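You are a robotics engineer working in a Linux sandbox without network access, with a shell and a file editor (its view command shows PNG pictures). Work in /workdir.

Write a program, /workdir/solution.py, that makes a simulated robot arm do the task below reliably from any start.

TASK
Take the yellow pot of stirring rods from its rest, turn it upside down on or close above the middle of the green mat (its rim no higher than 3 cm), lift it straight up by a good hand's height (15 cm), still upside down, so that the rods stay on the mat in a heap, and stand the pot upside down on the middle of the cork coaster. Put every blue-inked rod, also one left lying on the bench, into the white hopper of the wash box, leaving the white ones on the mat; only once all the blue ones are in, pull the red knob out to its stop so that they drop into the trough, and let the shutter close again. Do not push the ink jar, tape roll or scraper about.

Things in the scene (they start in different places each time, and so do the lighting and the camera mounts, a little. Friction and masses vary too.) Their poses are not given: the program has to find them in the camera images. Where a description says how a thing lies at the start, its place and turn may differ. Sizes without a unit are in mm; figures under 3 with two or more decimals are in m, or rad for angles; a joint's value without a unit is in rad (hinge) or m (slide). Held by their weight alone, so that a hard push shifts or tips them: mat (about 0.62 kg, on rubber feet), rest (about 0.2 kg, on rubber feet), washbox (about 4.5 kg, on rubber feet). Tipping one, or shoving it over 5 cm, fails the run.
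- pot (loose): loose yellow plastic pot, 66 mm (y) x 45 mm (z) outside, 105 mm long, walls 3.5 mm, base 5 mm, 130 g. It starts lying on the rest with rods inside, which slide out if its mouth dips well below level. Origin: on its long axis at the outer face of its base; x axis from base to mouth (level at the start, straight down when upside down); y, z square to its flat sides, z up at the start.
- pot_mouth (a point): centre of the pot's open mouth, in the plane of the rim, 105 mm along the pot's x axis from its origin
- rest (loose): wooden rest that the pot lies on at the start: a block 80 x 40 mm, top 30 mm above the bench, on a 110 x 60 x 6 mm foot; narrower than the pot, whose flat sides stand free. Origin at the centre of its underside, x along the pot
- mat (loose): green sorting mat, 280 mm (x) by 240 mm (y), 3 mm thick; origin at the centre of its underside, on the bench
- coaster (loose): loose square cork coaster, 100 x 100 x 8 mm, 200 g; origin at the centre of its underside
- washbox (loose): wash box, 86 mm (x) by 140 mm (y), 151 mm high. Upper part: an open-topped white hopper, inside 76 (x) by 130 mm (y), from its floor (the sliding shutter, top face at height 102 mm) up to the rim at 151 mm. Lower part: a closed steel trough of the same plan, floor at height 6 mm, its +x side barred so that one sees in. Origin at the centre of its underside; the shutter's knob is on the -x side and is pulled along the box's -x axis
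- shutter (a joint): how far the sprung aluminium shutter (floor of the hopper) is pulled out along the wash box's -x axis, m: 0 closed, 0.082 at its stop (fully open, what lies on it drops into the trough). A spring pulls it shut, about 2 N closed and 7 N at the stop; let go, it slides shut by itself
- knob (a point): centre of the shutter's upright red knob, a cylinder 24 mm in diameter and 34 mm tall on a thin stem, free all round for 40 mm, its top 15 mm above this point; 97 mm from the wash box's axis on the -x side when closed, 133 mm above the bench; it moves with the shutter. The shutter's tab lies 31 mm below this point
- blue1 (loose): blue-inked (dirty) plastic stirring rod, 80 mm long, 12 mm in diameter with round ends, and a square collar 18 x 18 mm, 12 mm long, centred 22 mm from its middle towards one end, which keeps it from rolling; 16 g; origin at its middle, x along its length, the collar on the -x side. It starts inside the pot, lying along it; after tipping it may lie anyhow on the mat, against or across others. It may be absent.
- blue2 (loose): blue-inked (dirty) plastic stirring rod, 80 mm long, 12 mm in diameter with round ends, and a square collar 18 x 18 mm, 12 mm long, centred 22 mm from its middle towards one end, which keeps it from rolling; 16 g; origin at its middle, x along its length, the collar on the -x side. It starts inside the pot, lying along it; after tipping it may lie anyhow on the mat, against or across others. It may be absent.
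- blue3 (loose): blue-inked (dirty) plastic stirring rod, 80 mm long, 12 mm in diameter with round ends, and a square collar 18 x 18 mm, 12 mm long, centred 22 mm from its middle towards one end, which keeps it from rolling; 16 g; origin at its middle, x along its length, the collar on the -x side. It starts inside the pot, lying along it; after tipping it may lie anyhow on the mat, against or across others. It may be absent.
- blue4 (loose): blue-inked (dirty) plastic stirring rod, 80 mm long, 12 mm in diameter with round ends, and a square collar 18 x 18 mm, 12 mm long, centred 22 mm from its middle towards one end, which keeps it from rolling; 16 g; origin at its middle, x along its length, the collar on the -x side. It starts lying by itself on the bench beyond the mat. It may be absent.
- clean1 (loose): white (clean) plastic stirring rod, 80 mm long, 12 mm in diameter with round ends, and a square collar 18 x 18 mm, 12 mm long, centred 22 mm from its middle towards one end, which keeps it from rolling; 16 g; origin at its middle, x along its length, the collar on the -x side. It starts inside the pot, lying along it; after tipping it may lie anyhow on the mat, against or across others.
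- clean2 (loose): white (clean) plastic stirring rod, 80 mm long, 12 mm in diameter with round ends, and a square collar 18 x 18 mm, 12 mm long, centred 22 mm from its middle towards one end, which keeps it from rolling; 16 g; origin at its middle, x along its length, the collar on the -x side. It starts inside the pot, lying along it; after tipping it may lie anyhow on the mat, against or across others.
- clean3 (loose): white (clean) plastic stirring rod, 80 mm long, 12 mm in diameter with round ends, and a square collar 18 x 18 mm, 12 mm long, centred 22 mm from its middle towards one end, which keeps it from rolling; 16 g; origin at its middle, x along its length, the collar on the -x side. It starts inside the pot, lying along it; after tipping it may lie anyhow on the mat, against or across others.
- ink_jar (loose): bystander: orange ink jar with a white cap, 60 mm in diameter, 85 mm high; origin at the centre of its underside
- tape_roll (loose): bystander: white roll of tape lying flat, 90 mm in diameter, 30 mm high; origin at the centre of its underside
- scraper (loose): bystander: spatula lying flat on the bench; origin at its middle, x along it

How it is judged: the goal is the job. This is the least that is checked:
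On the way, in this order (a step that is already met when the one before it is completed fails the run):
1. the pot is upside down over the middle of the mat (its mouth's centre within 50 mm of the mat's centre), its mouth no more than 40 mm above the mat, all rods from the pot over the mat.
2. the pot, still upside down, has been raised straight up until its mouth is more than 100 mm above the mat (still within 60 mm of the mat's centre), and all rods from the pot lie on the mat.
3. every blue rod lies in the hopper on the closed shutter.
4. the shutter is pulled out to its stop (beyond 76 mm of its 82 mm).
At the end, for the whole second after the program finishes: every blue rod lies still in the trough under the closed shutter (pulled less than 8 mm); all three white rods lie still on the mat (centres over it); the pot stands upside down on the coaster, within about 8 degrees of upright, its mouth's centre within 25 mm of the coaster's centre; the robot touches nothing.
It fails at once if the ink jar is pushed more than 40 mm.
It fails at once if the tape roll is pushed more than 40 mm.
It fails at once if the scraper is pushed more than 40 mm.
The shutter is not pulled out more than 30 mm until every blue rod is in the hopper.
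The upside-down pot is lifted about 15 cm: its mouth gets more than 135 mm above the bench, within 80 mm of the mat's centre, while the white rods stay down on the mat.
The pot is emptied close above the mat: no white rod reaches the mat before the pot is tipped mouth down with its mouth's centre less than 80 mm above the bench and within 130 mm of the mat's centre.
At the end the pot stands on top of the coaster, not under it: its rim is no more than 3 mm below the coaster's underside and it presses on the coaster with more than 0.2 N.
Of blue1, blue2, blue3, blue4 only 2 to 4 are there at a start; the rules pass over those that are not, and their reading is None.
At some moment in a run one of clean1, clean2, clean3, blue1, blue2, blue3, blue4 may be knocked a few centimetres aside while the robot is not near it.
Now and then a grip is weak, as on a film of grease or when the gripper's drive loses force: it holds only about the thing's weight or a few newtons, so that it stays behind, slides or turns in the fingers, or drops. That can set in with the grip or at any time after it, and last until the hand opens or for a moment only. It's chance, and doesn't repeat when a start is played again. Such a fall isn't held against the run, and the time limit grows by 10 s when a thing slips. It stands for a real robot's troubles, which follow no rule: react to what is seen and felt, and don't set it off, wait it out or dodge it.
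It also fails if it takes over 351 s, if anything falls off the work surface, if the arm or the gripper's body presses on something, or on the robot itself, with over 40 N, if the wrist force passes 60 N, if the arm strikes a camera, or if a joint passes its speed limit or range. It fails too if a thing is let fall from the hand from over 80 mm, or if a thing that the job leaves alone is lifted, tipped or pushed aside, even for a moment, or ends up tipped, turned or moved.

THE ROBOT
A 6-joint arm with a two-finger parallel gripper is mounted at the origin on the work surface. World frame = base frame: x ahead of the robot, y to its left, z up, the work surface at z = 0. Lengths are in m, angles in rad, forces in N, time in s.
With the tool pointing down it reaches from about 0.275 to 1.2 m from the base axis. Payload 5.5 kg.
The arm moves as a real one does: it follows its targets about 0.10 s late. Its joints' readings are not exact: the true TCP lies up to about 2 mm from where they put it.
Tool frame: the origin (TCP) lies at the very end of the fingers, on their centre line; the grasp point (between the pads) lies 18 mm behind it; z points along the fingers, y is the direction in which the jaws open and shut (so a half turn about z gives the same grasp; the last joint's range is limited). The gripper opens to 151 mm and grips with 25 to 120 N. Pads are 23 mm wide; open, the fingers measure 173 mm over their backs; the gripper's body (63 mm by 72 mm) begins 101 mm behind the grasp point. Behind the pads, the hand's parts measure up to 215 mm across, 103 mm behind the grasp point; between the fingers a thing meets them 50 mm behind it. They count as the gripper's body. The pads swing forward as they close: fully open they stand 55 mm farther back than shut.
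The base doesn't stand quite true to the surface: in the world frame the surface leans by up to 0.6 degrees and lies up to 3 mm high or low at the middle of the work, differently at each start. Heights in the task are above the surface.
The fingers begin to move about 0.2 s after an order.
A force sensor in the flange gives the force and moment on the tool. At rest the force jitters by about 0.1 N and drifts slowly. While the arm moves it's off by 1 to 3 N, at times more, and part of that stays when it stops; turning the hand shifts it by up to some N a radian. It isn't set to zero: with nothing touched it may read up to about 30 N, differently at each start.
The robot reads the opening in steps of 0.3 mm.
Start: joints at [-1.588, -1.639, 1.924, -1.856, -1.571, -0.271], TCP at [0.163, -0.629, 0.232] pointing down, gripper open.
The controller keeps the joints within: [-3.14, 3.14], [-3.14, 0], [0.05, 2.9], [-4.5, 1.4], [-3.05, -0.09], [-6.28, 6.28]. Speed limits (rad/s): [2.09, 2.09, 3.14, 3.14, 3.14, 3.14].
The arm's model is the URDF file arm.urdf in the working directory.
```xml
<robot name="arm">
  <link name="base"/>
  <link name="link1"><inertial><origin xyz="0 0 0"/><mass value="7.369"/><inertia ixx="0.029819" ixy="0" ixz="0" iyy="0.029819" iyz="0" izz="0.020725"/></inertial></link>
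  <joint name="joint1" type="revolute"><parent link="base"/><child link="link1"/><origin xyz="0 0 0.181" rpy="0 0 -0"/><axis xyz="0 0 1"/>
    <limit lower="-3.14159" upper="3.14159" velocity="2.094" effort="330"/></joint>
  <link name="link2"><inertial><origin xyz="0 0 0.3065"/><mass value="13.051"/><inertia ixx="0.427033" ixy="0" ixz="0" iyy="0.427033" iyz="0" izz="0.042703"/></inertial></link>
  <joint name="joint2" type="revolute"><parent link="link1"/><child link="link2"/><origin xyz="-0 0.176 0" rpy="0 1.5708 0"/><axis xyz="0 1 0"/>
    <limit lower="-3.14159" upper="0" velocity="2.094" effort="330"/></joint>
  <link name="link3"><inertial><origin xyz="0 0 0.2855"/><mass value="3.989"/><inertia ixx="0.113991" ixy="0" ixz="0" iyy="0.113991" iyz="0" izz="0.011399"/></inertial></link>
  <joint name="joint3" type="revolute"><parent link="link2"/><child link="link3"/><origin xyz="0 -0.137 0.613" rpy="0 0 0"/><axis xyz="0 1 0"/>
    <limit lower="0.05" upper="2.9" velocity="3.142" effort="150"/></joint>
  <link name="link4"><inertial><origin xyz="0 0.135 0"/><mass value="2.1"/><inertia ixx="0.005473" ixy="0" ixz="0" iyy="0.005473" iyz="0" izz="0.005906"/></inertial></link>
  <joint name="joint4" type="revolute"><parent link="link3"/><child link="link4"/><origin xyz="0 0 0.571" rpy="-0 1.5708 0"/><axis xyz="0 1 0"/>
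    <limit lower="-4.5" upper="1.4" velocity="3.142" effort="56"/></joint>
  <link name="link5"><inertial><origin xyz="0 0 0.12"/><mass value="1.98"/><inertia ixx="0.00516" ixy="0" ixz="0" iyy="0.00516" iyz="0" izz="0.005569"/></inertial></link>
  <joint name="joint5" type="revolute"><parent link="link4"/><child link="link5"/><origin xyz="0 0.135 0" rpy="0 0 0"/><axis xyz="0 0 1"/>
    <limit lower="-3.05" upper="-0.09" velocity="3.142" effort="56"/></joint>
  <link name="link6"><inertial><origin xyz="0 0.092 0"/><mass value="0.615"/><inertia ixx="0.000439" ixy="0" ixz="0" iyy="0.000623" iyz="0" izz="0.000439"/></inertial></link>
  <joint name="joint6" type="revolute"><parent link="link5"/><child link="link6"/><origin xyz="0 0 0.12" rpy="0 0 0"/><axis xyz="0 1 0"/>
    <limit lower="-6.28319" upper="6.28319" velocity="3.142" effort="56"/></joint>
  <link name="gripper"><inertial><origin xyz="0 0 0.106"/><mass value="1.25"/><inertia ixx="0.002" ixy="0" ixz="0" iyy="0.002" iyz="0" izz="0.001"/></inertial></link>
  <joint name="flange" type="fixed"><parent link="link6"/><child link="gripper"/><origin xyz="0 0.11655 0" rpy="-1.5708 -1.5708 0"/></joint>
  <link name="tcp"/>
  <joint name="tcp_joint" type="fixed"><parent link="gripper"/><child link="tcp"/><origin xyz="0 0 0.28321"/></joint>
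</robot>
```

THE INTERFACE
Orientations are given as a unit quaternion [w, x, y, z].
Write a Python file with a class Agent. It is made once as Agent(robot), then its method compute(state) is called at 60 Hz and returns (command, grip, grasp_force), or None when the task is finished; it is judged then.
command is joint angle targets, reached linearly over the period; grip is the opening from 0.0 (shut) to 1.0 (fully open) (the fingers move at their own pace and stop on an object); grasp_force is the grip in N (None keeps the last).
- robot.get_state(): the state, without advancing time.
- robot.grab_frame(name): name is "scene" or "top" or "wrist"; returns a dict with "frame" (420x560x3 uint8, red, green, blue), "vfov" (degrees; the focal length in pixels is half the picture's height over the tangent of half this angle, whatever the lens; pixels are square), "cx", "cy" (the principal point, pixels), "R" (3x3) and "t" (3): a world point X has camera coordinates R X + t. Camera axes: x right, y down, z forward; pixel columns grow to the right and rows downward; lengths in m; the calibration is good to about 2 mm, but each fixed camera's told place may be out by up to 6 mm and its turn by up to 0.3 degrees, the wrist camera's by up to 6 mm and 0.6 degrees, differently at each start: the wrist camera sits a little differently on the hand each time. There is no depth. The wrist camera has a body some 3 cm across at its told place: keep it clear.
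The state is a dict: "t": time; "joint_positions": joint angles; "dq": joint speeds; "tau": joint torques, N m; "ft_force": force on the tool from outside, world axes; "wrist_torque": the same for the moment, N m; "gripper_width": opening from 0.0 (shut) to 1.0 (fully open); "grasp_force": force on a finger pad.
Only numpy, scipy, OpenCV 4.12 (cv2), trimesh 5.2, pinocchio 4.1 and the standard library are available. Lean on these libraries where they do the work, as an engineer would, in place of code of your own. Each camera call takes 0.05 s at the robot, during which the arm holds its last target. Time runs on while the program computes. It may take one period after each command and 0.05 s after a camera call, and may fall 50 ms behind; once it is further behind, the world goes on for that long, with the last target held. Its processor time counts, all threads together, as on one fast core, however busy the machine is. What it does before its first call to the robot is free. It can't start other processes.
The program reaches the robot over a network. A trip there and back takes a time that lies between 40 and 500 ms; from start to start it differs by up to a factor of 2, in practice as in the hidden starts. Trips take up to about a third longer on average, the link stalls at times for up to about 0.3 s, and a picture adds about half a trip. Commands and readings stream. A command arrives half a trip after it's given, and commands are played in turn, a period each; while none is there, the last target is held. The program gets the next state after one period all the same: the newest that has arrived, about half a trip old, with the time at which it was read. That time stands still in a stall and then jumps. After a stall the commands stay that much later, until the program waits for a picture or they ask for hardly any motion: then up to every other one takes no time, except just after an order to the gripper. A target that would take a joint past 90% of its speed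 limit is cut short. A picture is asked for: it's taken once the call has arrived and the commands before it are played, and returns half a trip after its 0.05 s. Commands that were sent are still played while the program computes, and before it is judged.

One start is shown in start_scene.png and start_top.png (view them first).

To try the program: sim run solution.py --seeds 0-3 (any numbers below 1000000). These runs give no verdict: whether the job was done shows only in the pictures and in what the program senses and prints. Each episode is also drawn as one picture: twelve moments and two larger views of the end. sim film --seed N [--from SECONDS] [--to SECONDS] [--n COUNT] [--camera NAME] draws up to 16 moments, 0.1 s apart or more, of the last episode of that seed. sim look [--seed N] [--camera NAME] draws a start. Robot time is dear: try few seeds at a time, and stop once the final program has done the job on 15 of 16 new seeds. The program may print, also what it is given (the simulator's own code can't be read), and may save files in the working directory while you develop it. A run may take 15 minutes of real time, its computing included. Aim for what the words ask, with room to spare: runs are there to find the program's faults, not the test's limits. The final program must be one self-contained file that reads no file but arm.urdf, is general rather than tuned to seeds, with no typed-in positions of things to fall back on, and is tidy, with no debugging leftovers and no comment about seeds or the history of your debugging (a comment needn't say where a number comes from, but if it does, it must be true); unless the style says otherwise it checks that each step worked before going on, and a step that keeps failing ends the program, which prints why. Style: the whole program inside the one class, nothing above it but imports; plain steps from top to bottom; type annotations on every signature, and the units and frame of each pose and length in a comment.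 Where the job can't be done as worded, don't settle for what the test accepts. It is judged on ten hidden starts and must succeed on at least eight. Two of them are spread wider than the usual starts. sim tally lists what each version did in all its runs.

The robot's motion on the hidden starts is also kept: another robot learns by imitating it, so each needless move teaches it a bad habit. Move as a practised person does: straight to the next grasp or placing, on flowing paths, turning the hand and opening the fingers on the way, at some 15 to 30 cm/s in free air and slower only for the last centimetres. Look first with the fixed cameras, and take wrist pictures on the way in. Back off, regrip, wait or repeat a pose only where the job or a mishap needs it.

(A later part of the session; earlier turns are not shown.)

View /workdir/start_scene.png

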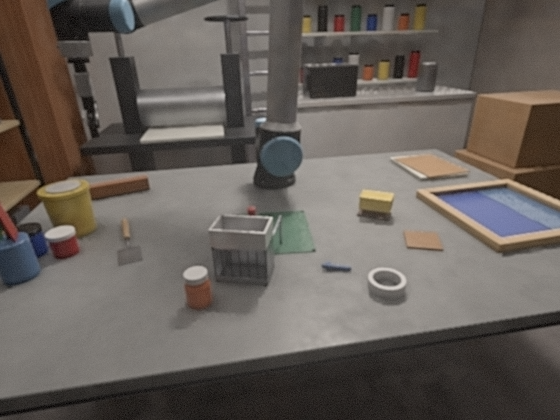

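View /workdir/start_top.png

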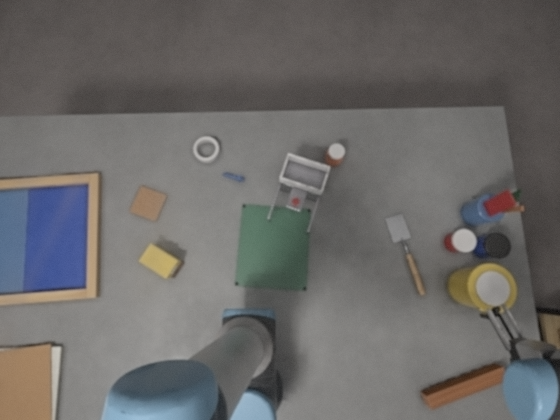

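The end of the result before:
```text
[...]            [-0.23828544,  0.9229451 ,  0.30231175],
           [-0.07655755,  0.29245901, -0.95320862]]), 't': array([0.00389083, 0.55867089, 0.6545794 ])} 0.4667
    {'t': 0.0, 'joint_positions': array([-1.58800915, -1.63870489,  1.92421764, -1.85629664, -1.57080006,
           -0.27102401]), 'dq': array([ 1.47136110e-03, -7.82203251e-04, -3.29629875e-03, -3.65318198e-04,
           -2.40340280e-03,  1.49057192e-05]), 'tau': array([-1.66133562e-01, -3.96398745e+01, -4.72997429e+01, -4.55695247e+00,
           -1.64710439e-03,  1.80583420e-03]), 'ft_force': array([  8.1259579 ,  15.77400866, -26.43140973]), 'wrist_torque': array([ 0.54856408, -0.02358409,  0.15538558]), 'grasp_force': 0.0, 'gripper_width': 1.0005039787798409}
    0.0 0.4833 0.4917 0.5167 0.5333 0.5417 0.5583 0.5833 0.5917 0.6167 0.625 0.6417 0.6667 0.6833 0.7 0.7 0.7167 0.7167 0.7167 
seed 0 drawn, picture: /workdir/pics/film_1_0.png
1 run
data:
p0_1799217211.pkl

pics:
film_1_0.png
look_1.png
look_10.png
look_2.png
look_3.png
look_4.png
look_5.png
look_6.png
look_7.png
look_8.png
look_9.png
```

```bash
cd /workdir; cat > dev/k.py <<'E'
import pinocchio as pin, numpy as np, pickle, glob, cv2
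np.set_printoptions(precision=4,suppress=True)
m=pin.buildModelFromUrdf('arm.urdf'); d=m.createData(); fid=m.getFrameId('tcp')
def fk(q):
    pin.framesForwardKinematics(m,d,np.array(q)); return d.oMf[fid].homogeneous.copy()
E
cat > dev/a.py <<'E'
from k import *
D=pickle.load(open(glob.glob('data/p0*')[0],'rb'))
T=fk(D['st']['joint_positions']); print(T)
for c in ('top','scene','wrist'):
    R,t=D[c]['R'],D[c]['t']; print(c,-R.T@t)
C=np.eye(4);C[:3,:3]=R.T;C[:3,3]=-R.T@t
print(np.linalg.inv(T)@C)
cv2.imwrite('m.png',np.hstack([cv2.resize(D[c]['frame'][:,:,::-1],None,fx=1.7,fy=1.7,interpolation=cv2.INTER_CUBIC) for c in ('top','scene')]))
E
python dev/a.py
```

View /workdir/m.png

View /workdir/pics/film_1_0.png

```text
[[ 0.2511 -0.968  -0.      0.1632]
 [-0.968  -0.2511  0.     -0.6292]
 [-0.      0.     -1.      0.232 ]
 [ 0.      0.      0.      1.    ]]
top [ 0.3298 -0.0982  1.2181]
scene [ 1.4607 -0.2068  0.555 ]
wrist [ 0.187  -0.7061  0.4551]
[[-0.0008 -0.9532 -0.3023  0.0804]
 [ 1.     -0.0011  0.0007 -0.0037]
 [-0.001  -0.3023  0.9532 -0.2231]
 [ 0.      0.      0.      1.    ]]
```

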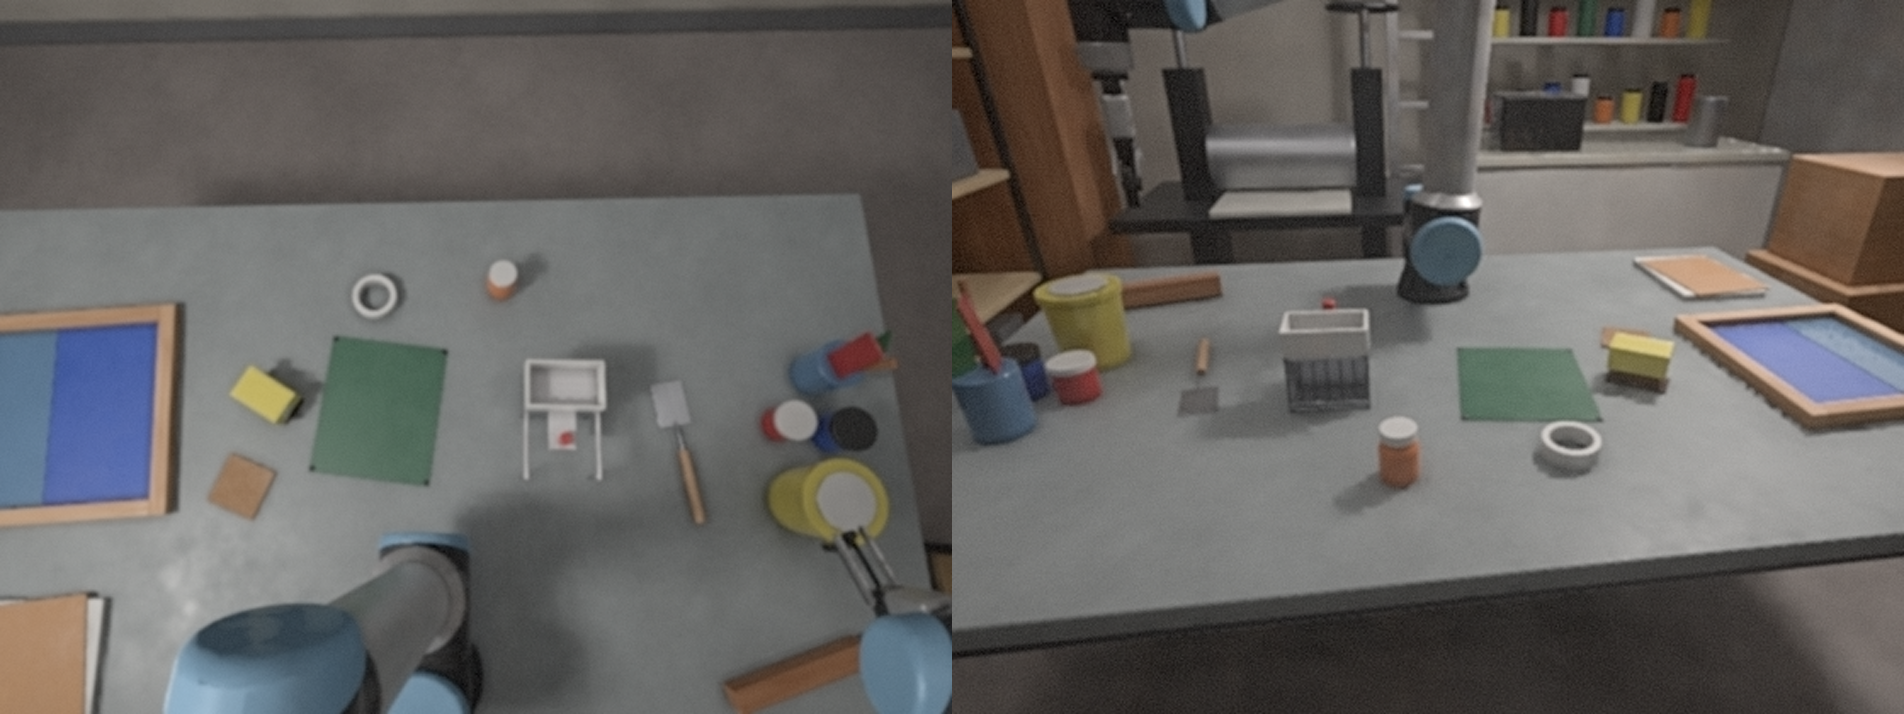

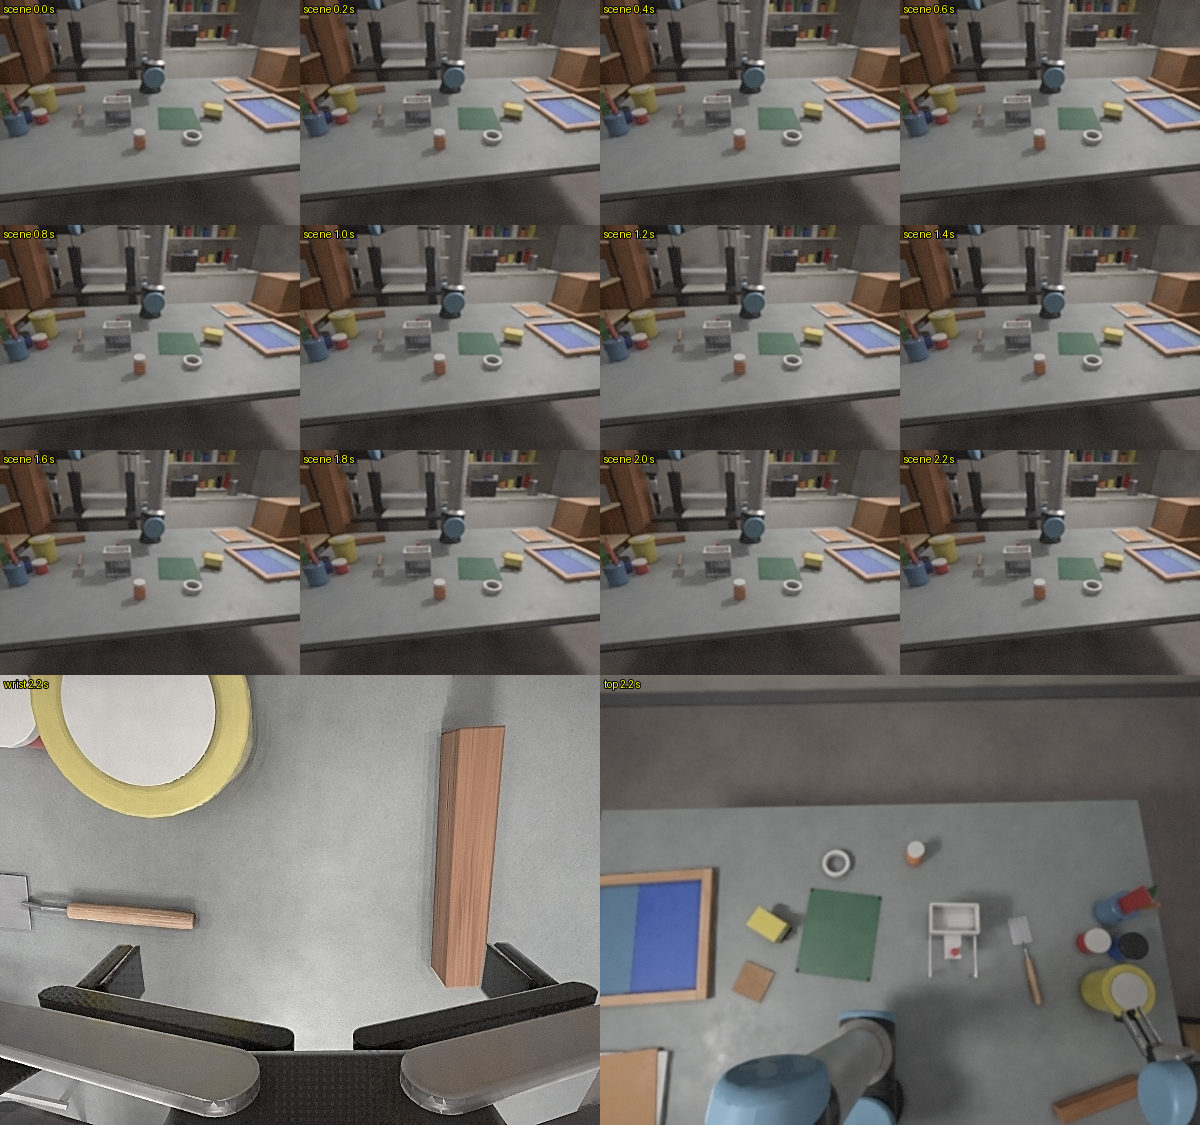

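```bash
cd /workdir; for s in 1 2 3 4 5 6 7; do sim look --seed $s --camera scene; done >/dev/null; python -c "
import cv2,numpy as np
top=[cv2.imread(f'pics/look_{i}.png') for i in range(1,9)]
sc=[cv2.imread(f'pics/look_{i}.png') for i in range(10,18)]
def crop(im,x0,x1):
    h=cv2.cvtColor(im,cv2.COLOR_BGR2HSV); m=cv2.inRange(h,(21,110,90),(35,255,255)); m[:,:x0]=0;m[:,x1:]=0;m[:130]=0
    n,l,s,c=cv2.connectedComponentsWithStats(m); k=1+np.argmax(s[1:,4]); x,y=c[k].astype(int)
    return cv2.resize(im[y-35:y+35,x-35:x+35],None,fx=6,fy=6,interpolation=cv2.INTER_CUBIC)
a=[crop(i,0,400) for i in top]; b=[crop(i,200,560) for i in sc]
cv2.imwrite('m.png',np.vstack([np.hstack(a[:4]),np.hstack(b[:4]),np.hstack(a[4:]),np.hstack(b[4:])]))
"
```

View /workdir/m.png

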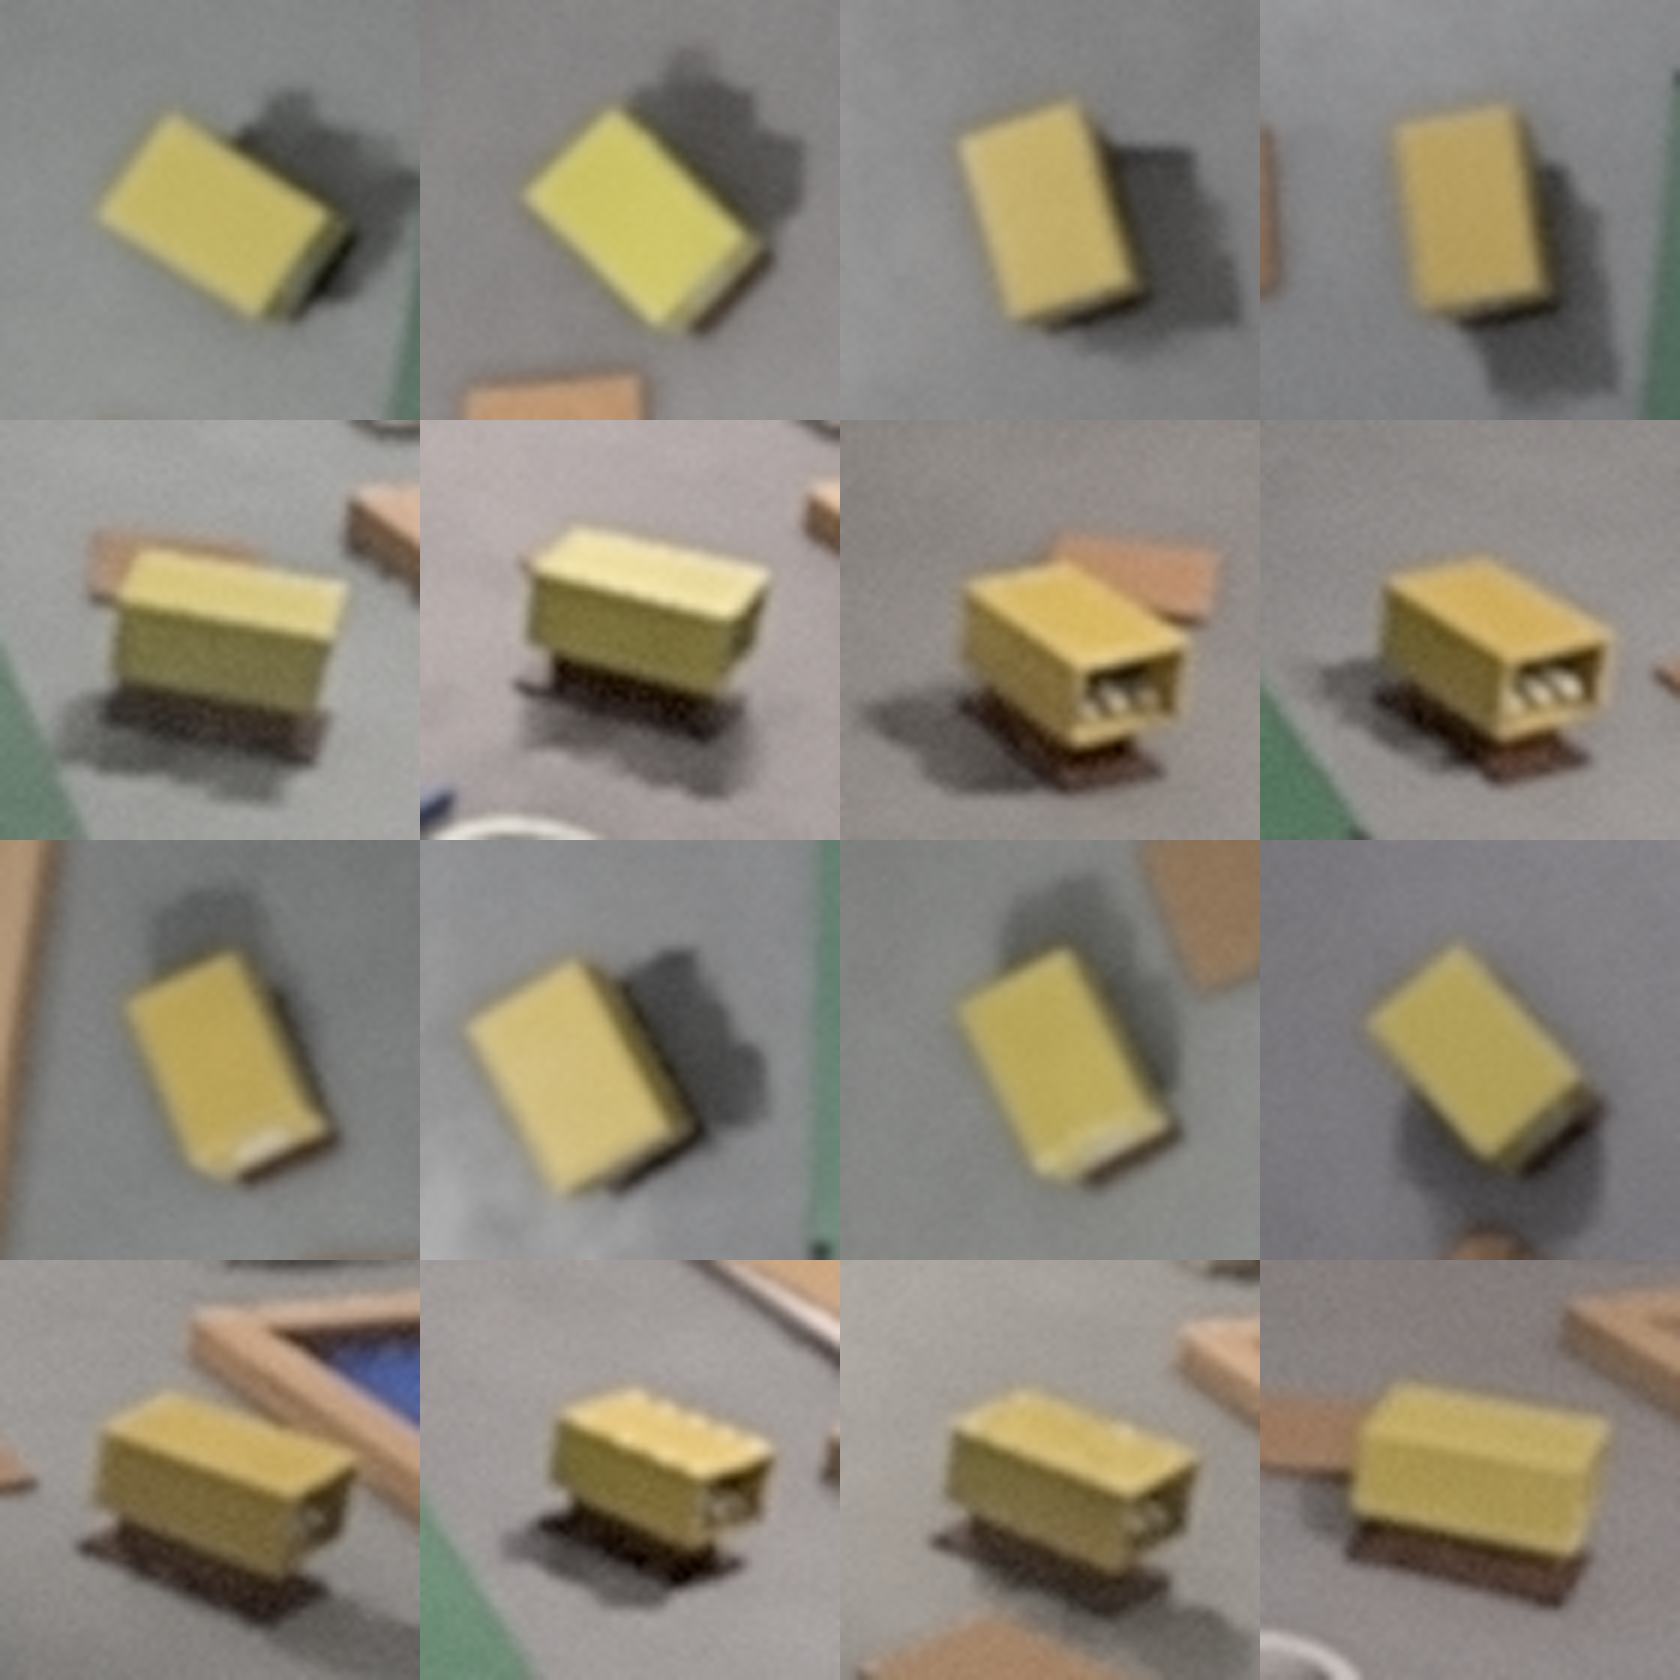

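```bash
cd /workdir; mkdir -p data/top; for s in $(seq 8 39); do f=$(sim look --seed $s --camera top | cut -d' ' -f2); mv $f data/top/$s.png; done; for i in 1 2 3 4 5 6 7 8; do cp pics/look_$i.png data/top/$((i-1)).png; done; python -c "
import cv2,numpy as np
im=[cv2.imread(f'data/top/{i}.png')[110:350,80:440] for i in range(8,38)]
cv2.imwrite('m.png',np.vstack([np.hstack(im[i:i+5]) for i in range(0,30,5)]))
"
```

View /workdir/m.png

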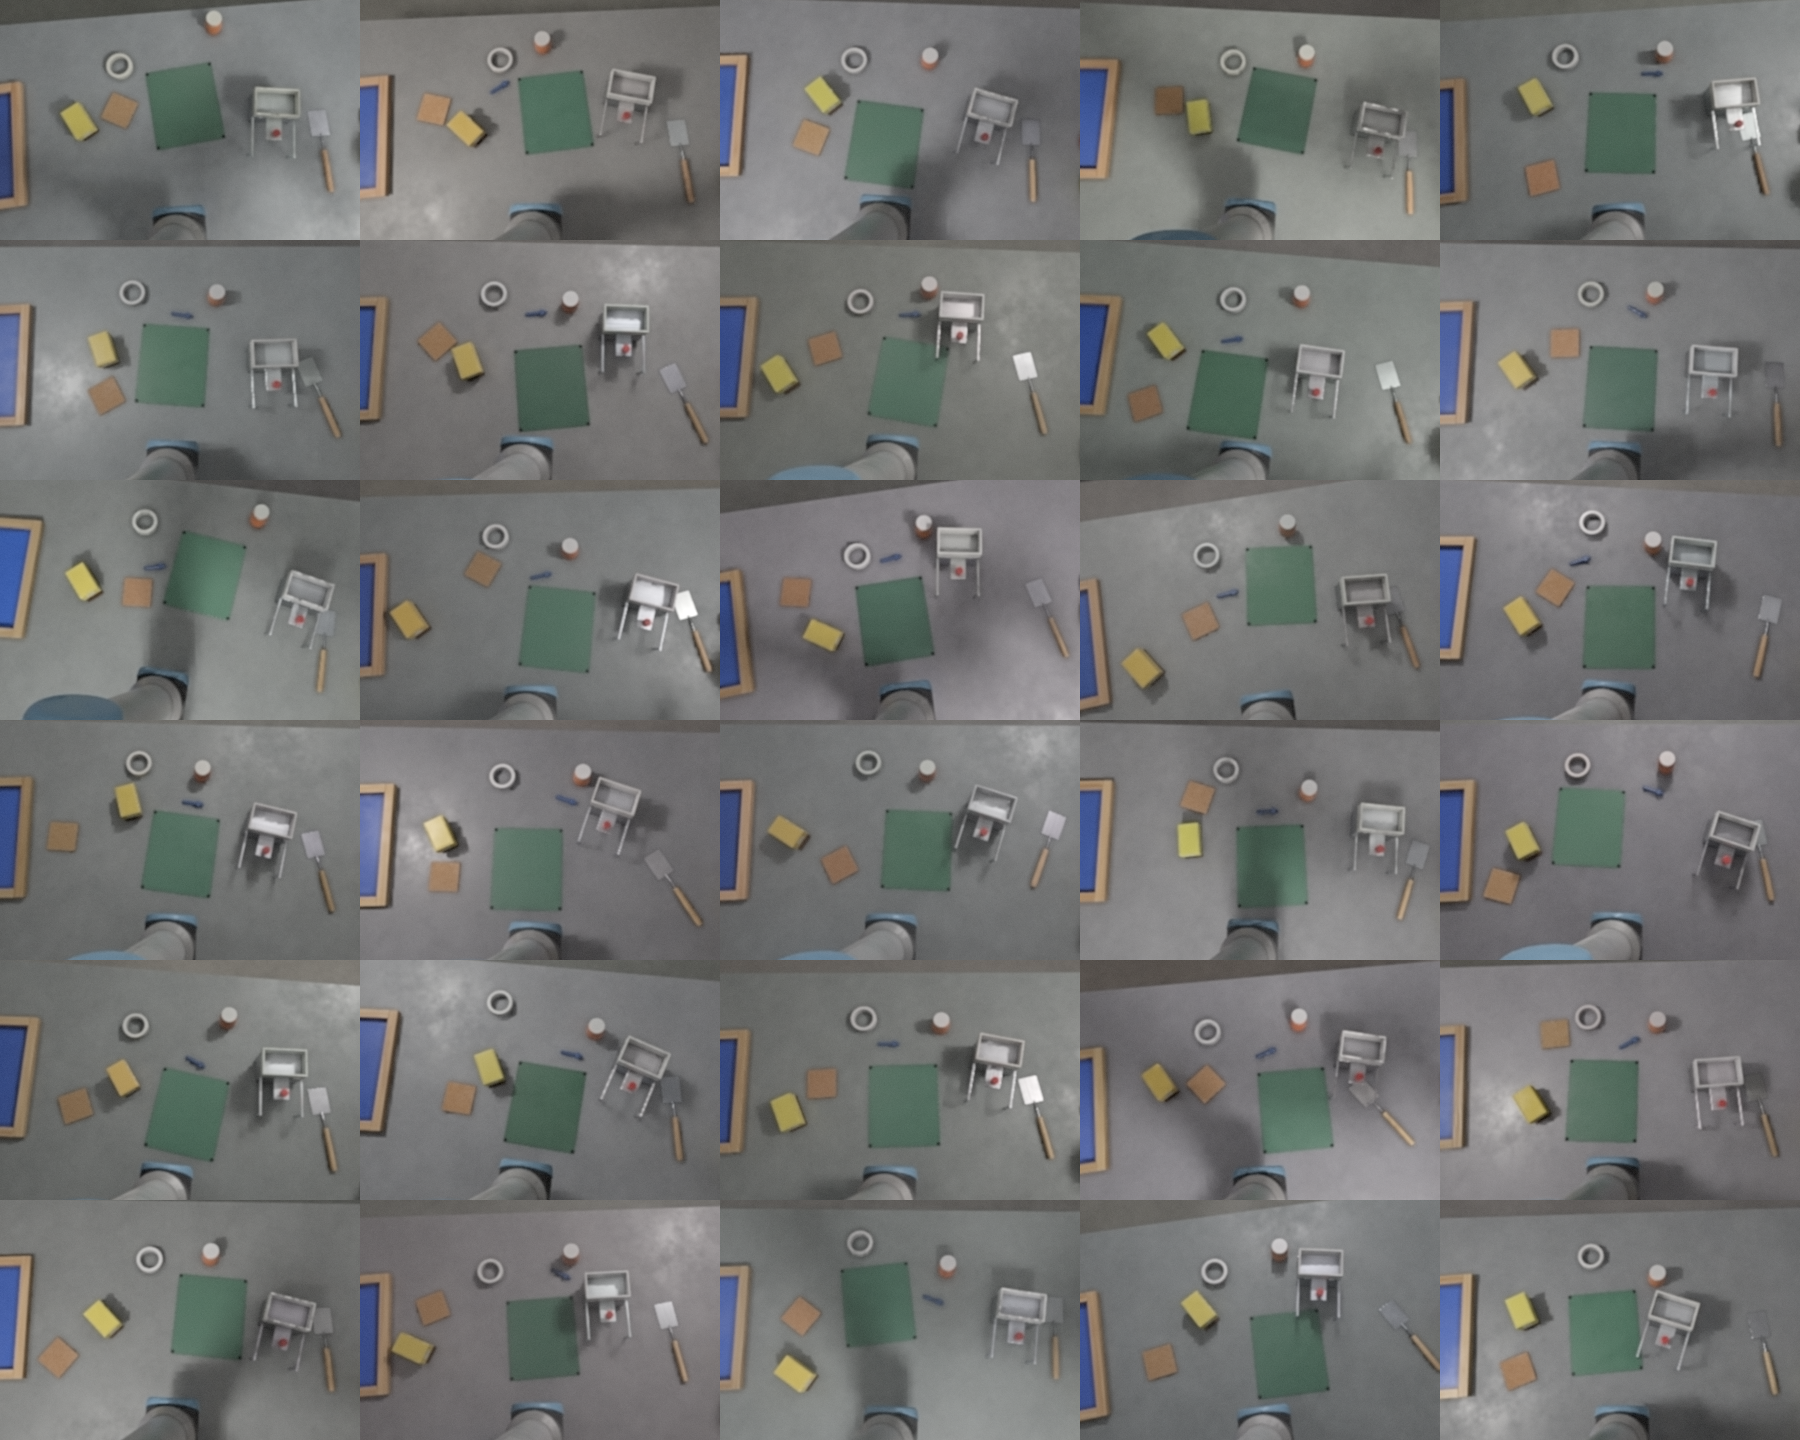

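```bash
cd /workdir; cat > dev/a.py <<'E'
import cv2,numpy as np
for i in range(40):
    im=cv2.imread(f'data/top/{i}.png'); h=cv2.cvtColor(cv2.GaussianBlur(im,(3,3),0),cv2.COLOR_BGR2HSV)
    out=[]
    for nm,lo,hi,amin,amax in [('pot',(18,90,70),(38,255,255),400,1200),('mat',(50,55,30),(90,255,255),3000,9000),('cork',(6,70,60),(17,255,255),550,1100),('blue',(100,70,30),(125,255,255),20,150),('red',(-10,100,60),(4,255,255),15,90)]:
        hh=h.astype(int).copy(); hh[...,0][hh[...,0]>160]-=180
        m=((hh>=lo)&(hh<=hi)).all(2).astype(np.uint8); m[:,440:]=0
        n,l,s,c=cv2.connectedComponentsWithStats(m)
        ks=[k for k in range(1,n) if amin<s[k,4]<amax]
        out.append(nm+' '+' '.join(f'{s[k,4]}{np.median(hh[l==k],0).astype(int)}' for k in ks))
    print(i,' | '.join(out), np.median(h[200:300,100:400].reshape(-1,3),0))
E
python dev/a.py
```

```text
0 pot 639[ 25 118 193] | mat 3930[ 71  61 105] | cork 781[ 14  96 151] | blue 57[102  72  89] | red  [ 71.   6. 123.]
1 pot 667[ 27 119 203] | mat 4490[ 71  65 126] | cork 840[ 14 101 189] | blue 37[111  75 125] 54[102  73 103] 126[102  73 117] | red 18[  1 109 134] [  9.   6. 129.]
2 pot 633[ 23 111 193] | mat 4831[73 64 99] | cork 810[ 14  95 157] | blue 25[112  75  95] 68[103  74  94] | red 19[  0 111 126] [ 73.   2. 122.]
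3 pot 622[ 22 116 179] | mat 4315[ 73  61 103] | cork 687[ 13  99 137] | blue 48[102  72  98] | red 19[  1 116 122] [110.   6. 118.]
4 pot 659[ 23 123 183] | mat 4431[ 71  59 117] | cork 719[ 14 101 151] | blue 80[102  73 105] | red  [ 80.   6. 128.]
5 pot 676[ 23 105 206] | mat 4773[ 73  63 125] | cork 670[ 15  98 167] | blue 47[111  79 107] 64[102  73  99] | red 16[  0 114 143] [105.   4. 127.]
6 pot 650[ 24 122 183] | mat 4615[73 60 98] | cork 640[ 16  92 140] | blue 23[102  70 108] | red  [ 60.   4. 132.]
7 pot 611[ 24 121 175] | mat 3650[74 57 97] | cork 769[ 14  96 130] | blue 29[104  71 121] 57[103  71 116] | red 23[  0 118 133] [135.   9. 115.]
8 pot 682[ 26 123 172] | mat 4368[72 63 98] | cork 707[ 16  96 147] | blue 27[102  72 132] 48[101  72  95] 99[101  72  93] | red  [ 90.   7. 109.]
9 pot 659[ 21 120 191] | mat 4545[ 73  67 109] | cork 754[ 14 100 173] | blue  | red 18[  1 109 130] [ 18.  11. 127.]
10 pot 538[ 27 117 186] | mat 3645[ 73  58 115] | cork 713[ 15  92 168] | blue 126[103  73 109] | red  [120.   4. 124.]
11 pot 650[ 28 123 142] | mat 4147[72 62 93] | cork 724[ 15 108 105] | blue 35[102  72 113] 70[102  70 187] | red  [ 42.  11. 117.]
12 pot 579[ 26 110 163] | mat 4887[73 64 99] | cork 859[ 13 104 139] | blue 53[102  72  83] | red  [ 75.   7. 111.]
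13 pot  | mat 3876[ 73  63 111] | cork 730[ 15  74 161] 682[ 14  90 147] | blue 28[102  72  98] | red  [ 80.   6. 122.]
14 pot 685[ 22 117 167] | mat  | cork 773[ 14 101 139] | blue 40[103  72 101] 37[103  71 138] | red  [ 12.   8. 114.]
15 pot 726[ 26 119 158] | mat  | cork 728[ 14  97 134] | blue  | red  [ 36.  11. 112.]
16 pot 649[ 26 126 159] | mat 5150[72 70 97] | cork 779[ 14 100 120] | blue 41[109  78  94] 38[102  73  87] 23[102  72 150] | red  [ 60.   9. 117.]
17 pot 597[ 23 104 191] | mat  | cork 1009[ 15  73 168] 665[ 13  91 162] | blue 33[103  71 102] | red  [ 75.   3. 125.]
18 pot 663[ 26 118 197] | mat 4574[ 73  66 111] | cork 689[ 14  95 155] 563[ 13 104 136] | blue 60[102  77  81] 61[102  72 104] 149[102  74 110] | red  [ 60.   6. 134.]
19 pot 769[ 21 125 162] | mat 4374[ 74  59 109] | cork 624[ 15  91 131] | blue  | red  [ 75.   4. 112.]
20 pot 662[ 23 124 165] | mat 4619[74 61 95] | cork 707[ 12 101 140] | blue 28[113  74 109] 37[103  71 121] 59[103  72  97] 46[103  71  99] | red  [150.   8. 108.]
21 pot 781[ 22 122 165] | mat  | cork 699[ 14  86 149] | blue  | red 22[  0 110 129] [ 30.   4. 122.]
22 pot 717[ 23 121 184] | mat 4286[ 72  58 103] | cork 731[ 14  98 153] | blue 45[103  73 110] | red 17[  0 111 139] [130.   7. 111.]
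23 pot 584[ 24 121 169] | mat 4661[ 74  63 107] | cork 725[ 16  98 132] | blue 35[110  76  94] 48[102  71 108] 45[102  72 138] | red  [ 60.   5. 111.]
24 pot  | mat  | cork 716[ 14  92 160] | blue 33[112  75 110] | red  [140.   6. 116.]
25 pot 577[ 21 116 161] | mat 4426[ 73  60 105] | cork 719[ 12  95 133] | blue  | red  [ 90.   5. 110.]
26 pot 601[ 28 116 188] | mat 4421[73 60 92] | cork 674[ 14  95 149] | blue 49[103  71  91] 64[103  73 102] | red  [ 71.   2. 128.]
27 pot 691[ 25 117 180] | mat 4114[ 72  58 117] | cork 836[ 14  99 147] | blue  | red 34[  0 116 147] [140.   9. 115.]
28 pot 609[ 21 117 175] | mat 5046[ 73  66 105] | cork 768[ 16  99 127] | blue 28[110  73  85] 51[102  74  95] 22[102  72 152] | red  [ 60.   6. 109.]
29 pot 587[ 26 106 178] | mat 4576[72 60 95] | cork 775[ 14  99 149] | blue 38[111  73  97] 70[102  72 102] | red 25[  0 120 130] [105.   4. 117.]
30 pot 813[ 25 121 163] | mat 4118[ 73  58 108] | cork 737[ 13  97 136] | blue  | red  [ 45.   7. 112.]
31 pot 669[ 22 129 150] | mat 4552[ 73  60 113] | cork 754[ 14 101 137] | blue 65[103  72 129] | red 25[  0 118 126] [140.   8. 116.]
32 pot 703[ 24 118 182] | mat  | cork 646[ 16  92 149] 944[ 16  76 154] | blue 47[102  75  90] | red 23[  0 116 139] [150.   6. 123.]
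33 pot 681[ 26 118 201] | mat 4695[ 73  61 112] | cork 791[ 14  95 162] | blue 77[102  73  99] | red  [ 30.   5. 123.]
34 pot 693[ 22 118 153] | mat  | cork 716[ 14  98 132] | blue  | red  [140.   9. 114.]
35 pot 712[ 24 118 194] | mat 4310[75 61 95] | cork 716[ 13  93 153] | blue  | red  [ 74.   6. 123.]
36 pot 561[ 25 113 180] | mat 4055[ 74  59 100] | cork 767[ 14  94 137] | blue 39[103  73 146] | red  [ 90.   7. 114.]
37 pot 640[ 27 111 195] | mat 4813[ 73  66 116] | cork 996[ 16  81 167] 804[ 14 100 161] | blue 38[103  73  95] | red 21[  0 119 150] [ 73.   3. 119.]
38 pot 627[ 25 116 165] | mat 4720[ 73  61 100] | cork 678[ 15  97 132] | blue 50[110  77  94] | red  [ 73.   4. 108.]
39 pot 721[ 21 119 166] | mat 3187[ 73  58 106] | cork 846[ 14 108 142] | blue  | red  [ 38.   8. 111.]
```

```bash
cd /workdir; cat > dev/probe1.py <<'E'
import pickle, time, numpy as np, cv2, pinocchio as pin
class Agent:
    def __init__(s, robot):
        s.r=robot; s.m=pin.buildModelFromUrdf('arm.urdf'); s.d=s.m.createData(); s.f=s.m.getFrameId('tcp')
        s.g=s.run(); s.log=[]; s.fr=[]; s.grip=1.; s.force=40.
    def compute(s, st):
        s.st=st
        try: next(s.g)
        except StopIteration:
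            pickle.dump({'log':s.log,'fr':s.fr},open(f'data/p1_{time.time():.0f}.pkl','wb')); return None
        s.log.append((st,s.q.copy(),s.grip)); return s.q,s.grip,s.force
    def rot(s,p):
        h=np.array([np.cos(p[3]),np.sin(p[3]),0]);Z=np.array([0,0,1.])
        z=np.sin(p[4])*h-np.cos(p[4])*Z; x=-np.cos(p[4])*h-np.sin(p[4])*Z
        return np.column_stack([x,np.cross(z,x),z])
    def ik(s,p,q):
        T=pin.SE3(s.rot(p),np.array(p[:3]))
        for _ in range(20):
            J=pin.computeFrameJacobian(s.m,s.d,q,s.f); e=pin.log6(pin.updateFramePlacement(s.m,s.d,s.f).actInv(T)).vector
            if np.abs(e).max()<1e-6: break
            q=q+np.linalg.solve(J,e)
        return q
    def path(s,pts,v=.28,w=1.4,win=27):
        P=[s.p]
        for b in pts:
            a=P[-1]; b=np.array(b,float); n=max(1,int(60*max(np.linalg.norm((b-a)[:3])/v,np.abs(b-a)[3:].max()/w)))
            P+=list(np.linspace(a,b,n+1)[1:])
        P=np.array([P[0]]*win+P+[P[-1]]*win); k=np.hanning(win+2)[1:-1]; k/=k.sum()
        return np.column_stack([np.convolve(c,k,'valid') for c in P.T])
    def move(s,pts,**k):
        for p in s.path(pts,**k):
            s.p=p; s.q=s.ik(p,s.q); yield
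    def wait(s,t):
        for _ in range(int(t*60)): yield
    def pic(s,tag,*names):
        for n in names:
            f=s.r.grab_frame(n); f.update(tag=tag,name=n,q=s.q.copy(),st=s.r.get_state(),p=s.p.copy()); s.fr.append(f)
        return f
    def back(s,f,uv,z):
        F=210/np.tan(np.radians(f['vfov']/2)); d=np.c_[(uv-[f['cx'],f['cy']])/F,np.ones(len(uv))]@f['R']; c=-f['R'].T@f['t']
        return c+d*((z-c[2])/d[:,2:])
    def rect(s,f,lo,hi,z,size):
        h=cv2.cvtColor(cv2.GaussianBlur(f['frame'],(3,3),0),cv2.COLOR_RGB2HSV); m=cv2.inRange(h,lo,hi); best=None
        for c in cv2.findContours(m,0,1)[0]:
            if len(c)<8: continue
            (x,y),(a,b),an=cv2.minAreaRect(s.back(f,c[:,0].astype(float),z)[:,:2].astype(np.float32))
            if a<b: a,b,an=b,a,an+90
            e=abs(a-size[0])+abs(b-size[1])
            if best is None or e<best[0]: best=(e,np.array([x,y]),(np.radians(an)+np.pi/2)%np.pi-np.pi/2,a,b)
        print(best); return best[1],best[2]
    def touch(s,zmin,v=.01,thr=4):
        yield from s.wait(.3); f0=s.st['ft_force'][2]
        while s.p[2]>zmin and s.st['ft_force'][2]-f0<thr:
            s.p=s.p-[0,0,v/60,0,0]; s.q=s.ik(s.p,s.q); yield
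        print('touch',s.st['t'],s.p)
        yield from s.wait(.1)
    def run(s):
        s.q=s.st['joint_positions'].copy(); pin.framesForwardKinematics(s.m,s.d,s.q); T=s.d.oMf[s.f]
        s.p=np.r_[T.translation,np.arctan2(-T.rotation[1,0],-T.rotation[0,0]),0]
        s.pic('start','scene','wrist'); f=s.pic('start','top')
        pot,py=s.rect(f,(19,70,70),(38,255,255),.06,(.11,.07)); mat,my=s.rect(f,(55,35,30),(90,255,255),0,(.28,.24)); co,_=s.rect(f,(6,55,60),(17,255,255),.008,(.1,.1))
        yield from s.move([[*mat,.2,np.pi/2,0]]); yield from s.wait(.3); s.pic('mat0','wrist')
        a=np.radians(25); h=np.array([np.cos(py),np.sin(py),0]); g=np.r_[pot,.0555]-.008*h
        z=s.rot([0,0,0,py,a])[:,2]; tcp=g+.025*z
        s.grip=.7
        yield from s.move([[*(tcp-.12*z),py,a]]); yield from s.wait(.3); f=s.pic('pot','wrist'); s.pic('pot','scene')
        yield from s.move([[*tcp,py,a]],v=.12); yield from s.wait(.2); s.pic('potopen','wrist')
        s.grip=0; s.force=50; yield from s.wait(1.5); s.pic('potheld','wrist','scene')
        def hand(lip,yaw,b):
            h=np.array([np.cos(yaw),np.sin(yaw),0]); Z=np.array([0,0,1.]); x=np.cos(b)*h-np.sin(b)*Z; zz=np.sin(b)*h+np.cos(b)*Z
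            g=lip-.0605*x+.0255*zz
            return [*(g+.025*s.rot([0,0,0,yaw,a-b])[:,2]),yaw,a-b]
        yw=.9; h=np.array([np.cos(yw),np.sin(yw),0]); lip=np.r_[mat,.018]-.0225*h
        yield from s.move([s.p+[0,0,.04,0,0],hand(lip+[0,0,.05],yw,0),hand(lip,yw,0)],v=.22); yield from s.wait(.2); s.pic('prepour','wrist','scene')
        yield from s.move([hand(lip,yw,b) for b in np.linspace(0,np.pi/2,10)],w=1.0); yield from s.wait(.3); s.pic('poured','wrist','scene')
        yield from s.move([s.p+[0,0,.145,0,0]],v=.15); yield from s.wait(.2); s.pic('lifted','wrist','scene','top')
        lip=np.r_[co,.02]-.0225*h
        yield from s.move([hand(lip+[0,0,.14],yw,np.pi/2),hand(lip,yw,np.pi/2)]); s.pic('coaster','wrist','scene')
        yield from s.touch(s.p[2]-.025); s.grip=.7; yield from s.wait(1.)
        z=s.rot(s.p)[:,2]; b=s.p-np.r_[.08*z,0,0]
        yield from s.move([b,b+[0,0,.12,0,0],[*mat,.2,yw,0]]); yield from s.wait(.3); s.pic('heap','wrist','top','scene')
        for yaw,zz,ti,gr in [(0,.2,0,.4),(-1.5,.2,0,.2),(-1.5,.1,0,.1),(0,.1,0,0),(1.5,.1,0,.25),(2.8,.2,0,1.),(1.5,.2,-.5,1.)]:
            s.grip=gr; yield from s.move([[*mat,zz,yaw,ti]]); yield from s.wait(.5); s.pic('heap','wrist')
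        for gr in (0,.2):
            s.grip=gr
            yield from s.move([[*(mat+[-.1,.08]),.06,1.5,0],[*(mat+[-.1,.08]),.012,1.5,0]]); yield from s.touch(-.012); s.pic('touch','wrist')
            yield from s.move([s.p+[0,0,.03,0,0]])
        bx=s.back(s.fr[2],np.array([[333.,258]]),.14)[0]
        yield from s.move([s.p+[0,0,.2,0,0],[bx[0]+.09,bx[1],.23,1.57,0]]); yield from s.wait(.3); s.pic('box','wrist')
        yield from s.move([[bx[0],bx[1],.2,1.57,0]]); yield from s.wait(.3); s.pic('box','wrist')
        yield from s.move([[bx[0],bx[1],.3,1.57,0],[1.,-.15,.25,0,0]])
        for gr in (.2,.45,1):
            s.grip=gr; yield from s.wait(1.2); s.pic('hand','scene')
        s.grip=.2; yield from s.move([[1.,-.15,.25,1.57,0]]); s.pic('hand','scene')
E
sim run dev/probe1.py --seeds 0; ls data
```

```text
seed 0: stopped at 1.28 s: the force at the wrist passed 60 N (1.28 s)
  peaks (forces smoothed over 0.04 s; joint_speed as a share of its limit): {'wrist_N': 120.31, 'joint_speed': 0.84}
  printed:
    (0.01833040237426757, array([0.53017884, 0.31840906]), np.float64(1.0015774019864585), 0.12263663113117218, 0.0756937712430954)
    (0.002734560966491717, array([0.50498575, 0.10565775]), np.float64(-0.15121934670077053), 0.27806565165519714, 0.23919978737831116)
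    (0.0007282167673111073, array([0.35688582, 0.37453246]), np.float64(1.1620558274281345), 0.09998850524425507, 0.09928327798843384)
seed 0 drawn, picture: /workdir/pics/film_2_0.png
1 run
p0_1799217211.pkl
top
```

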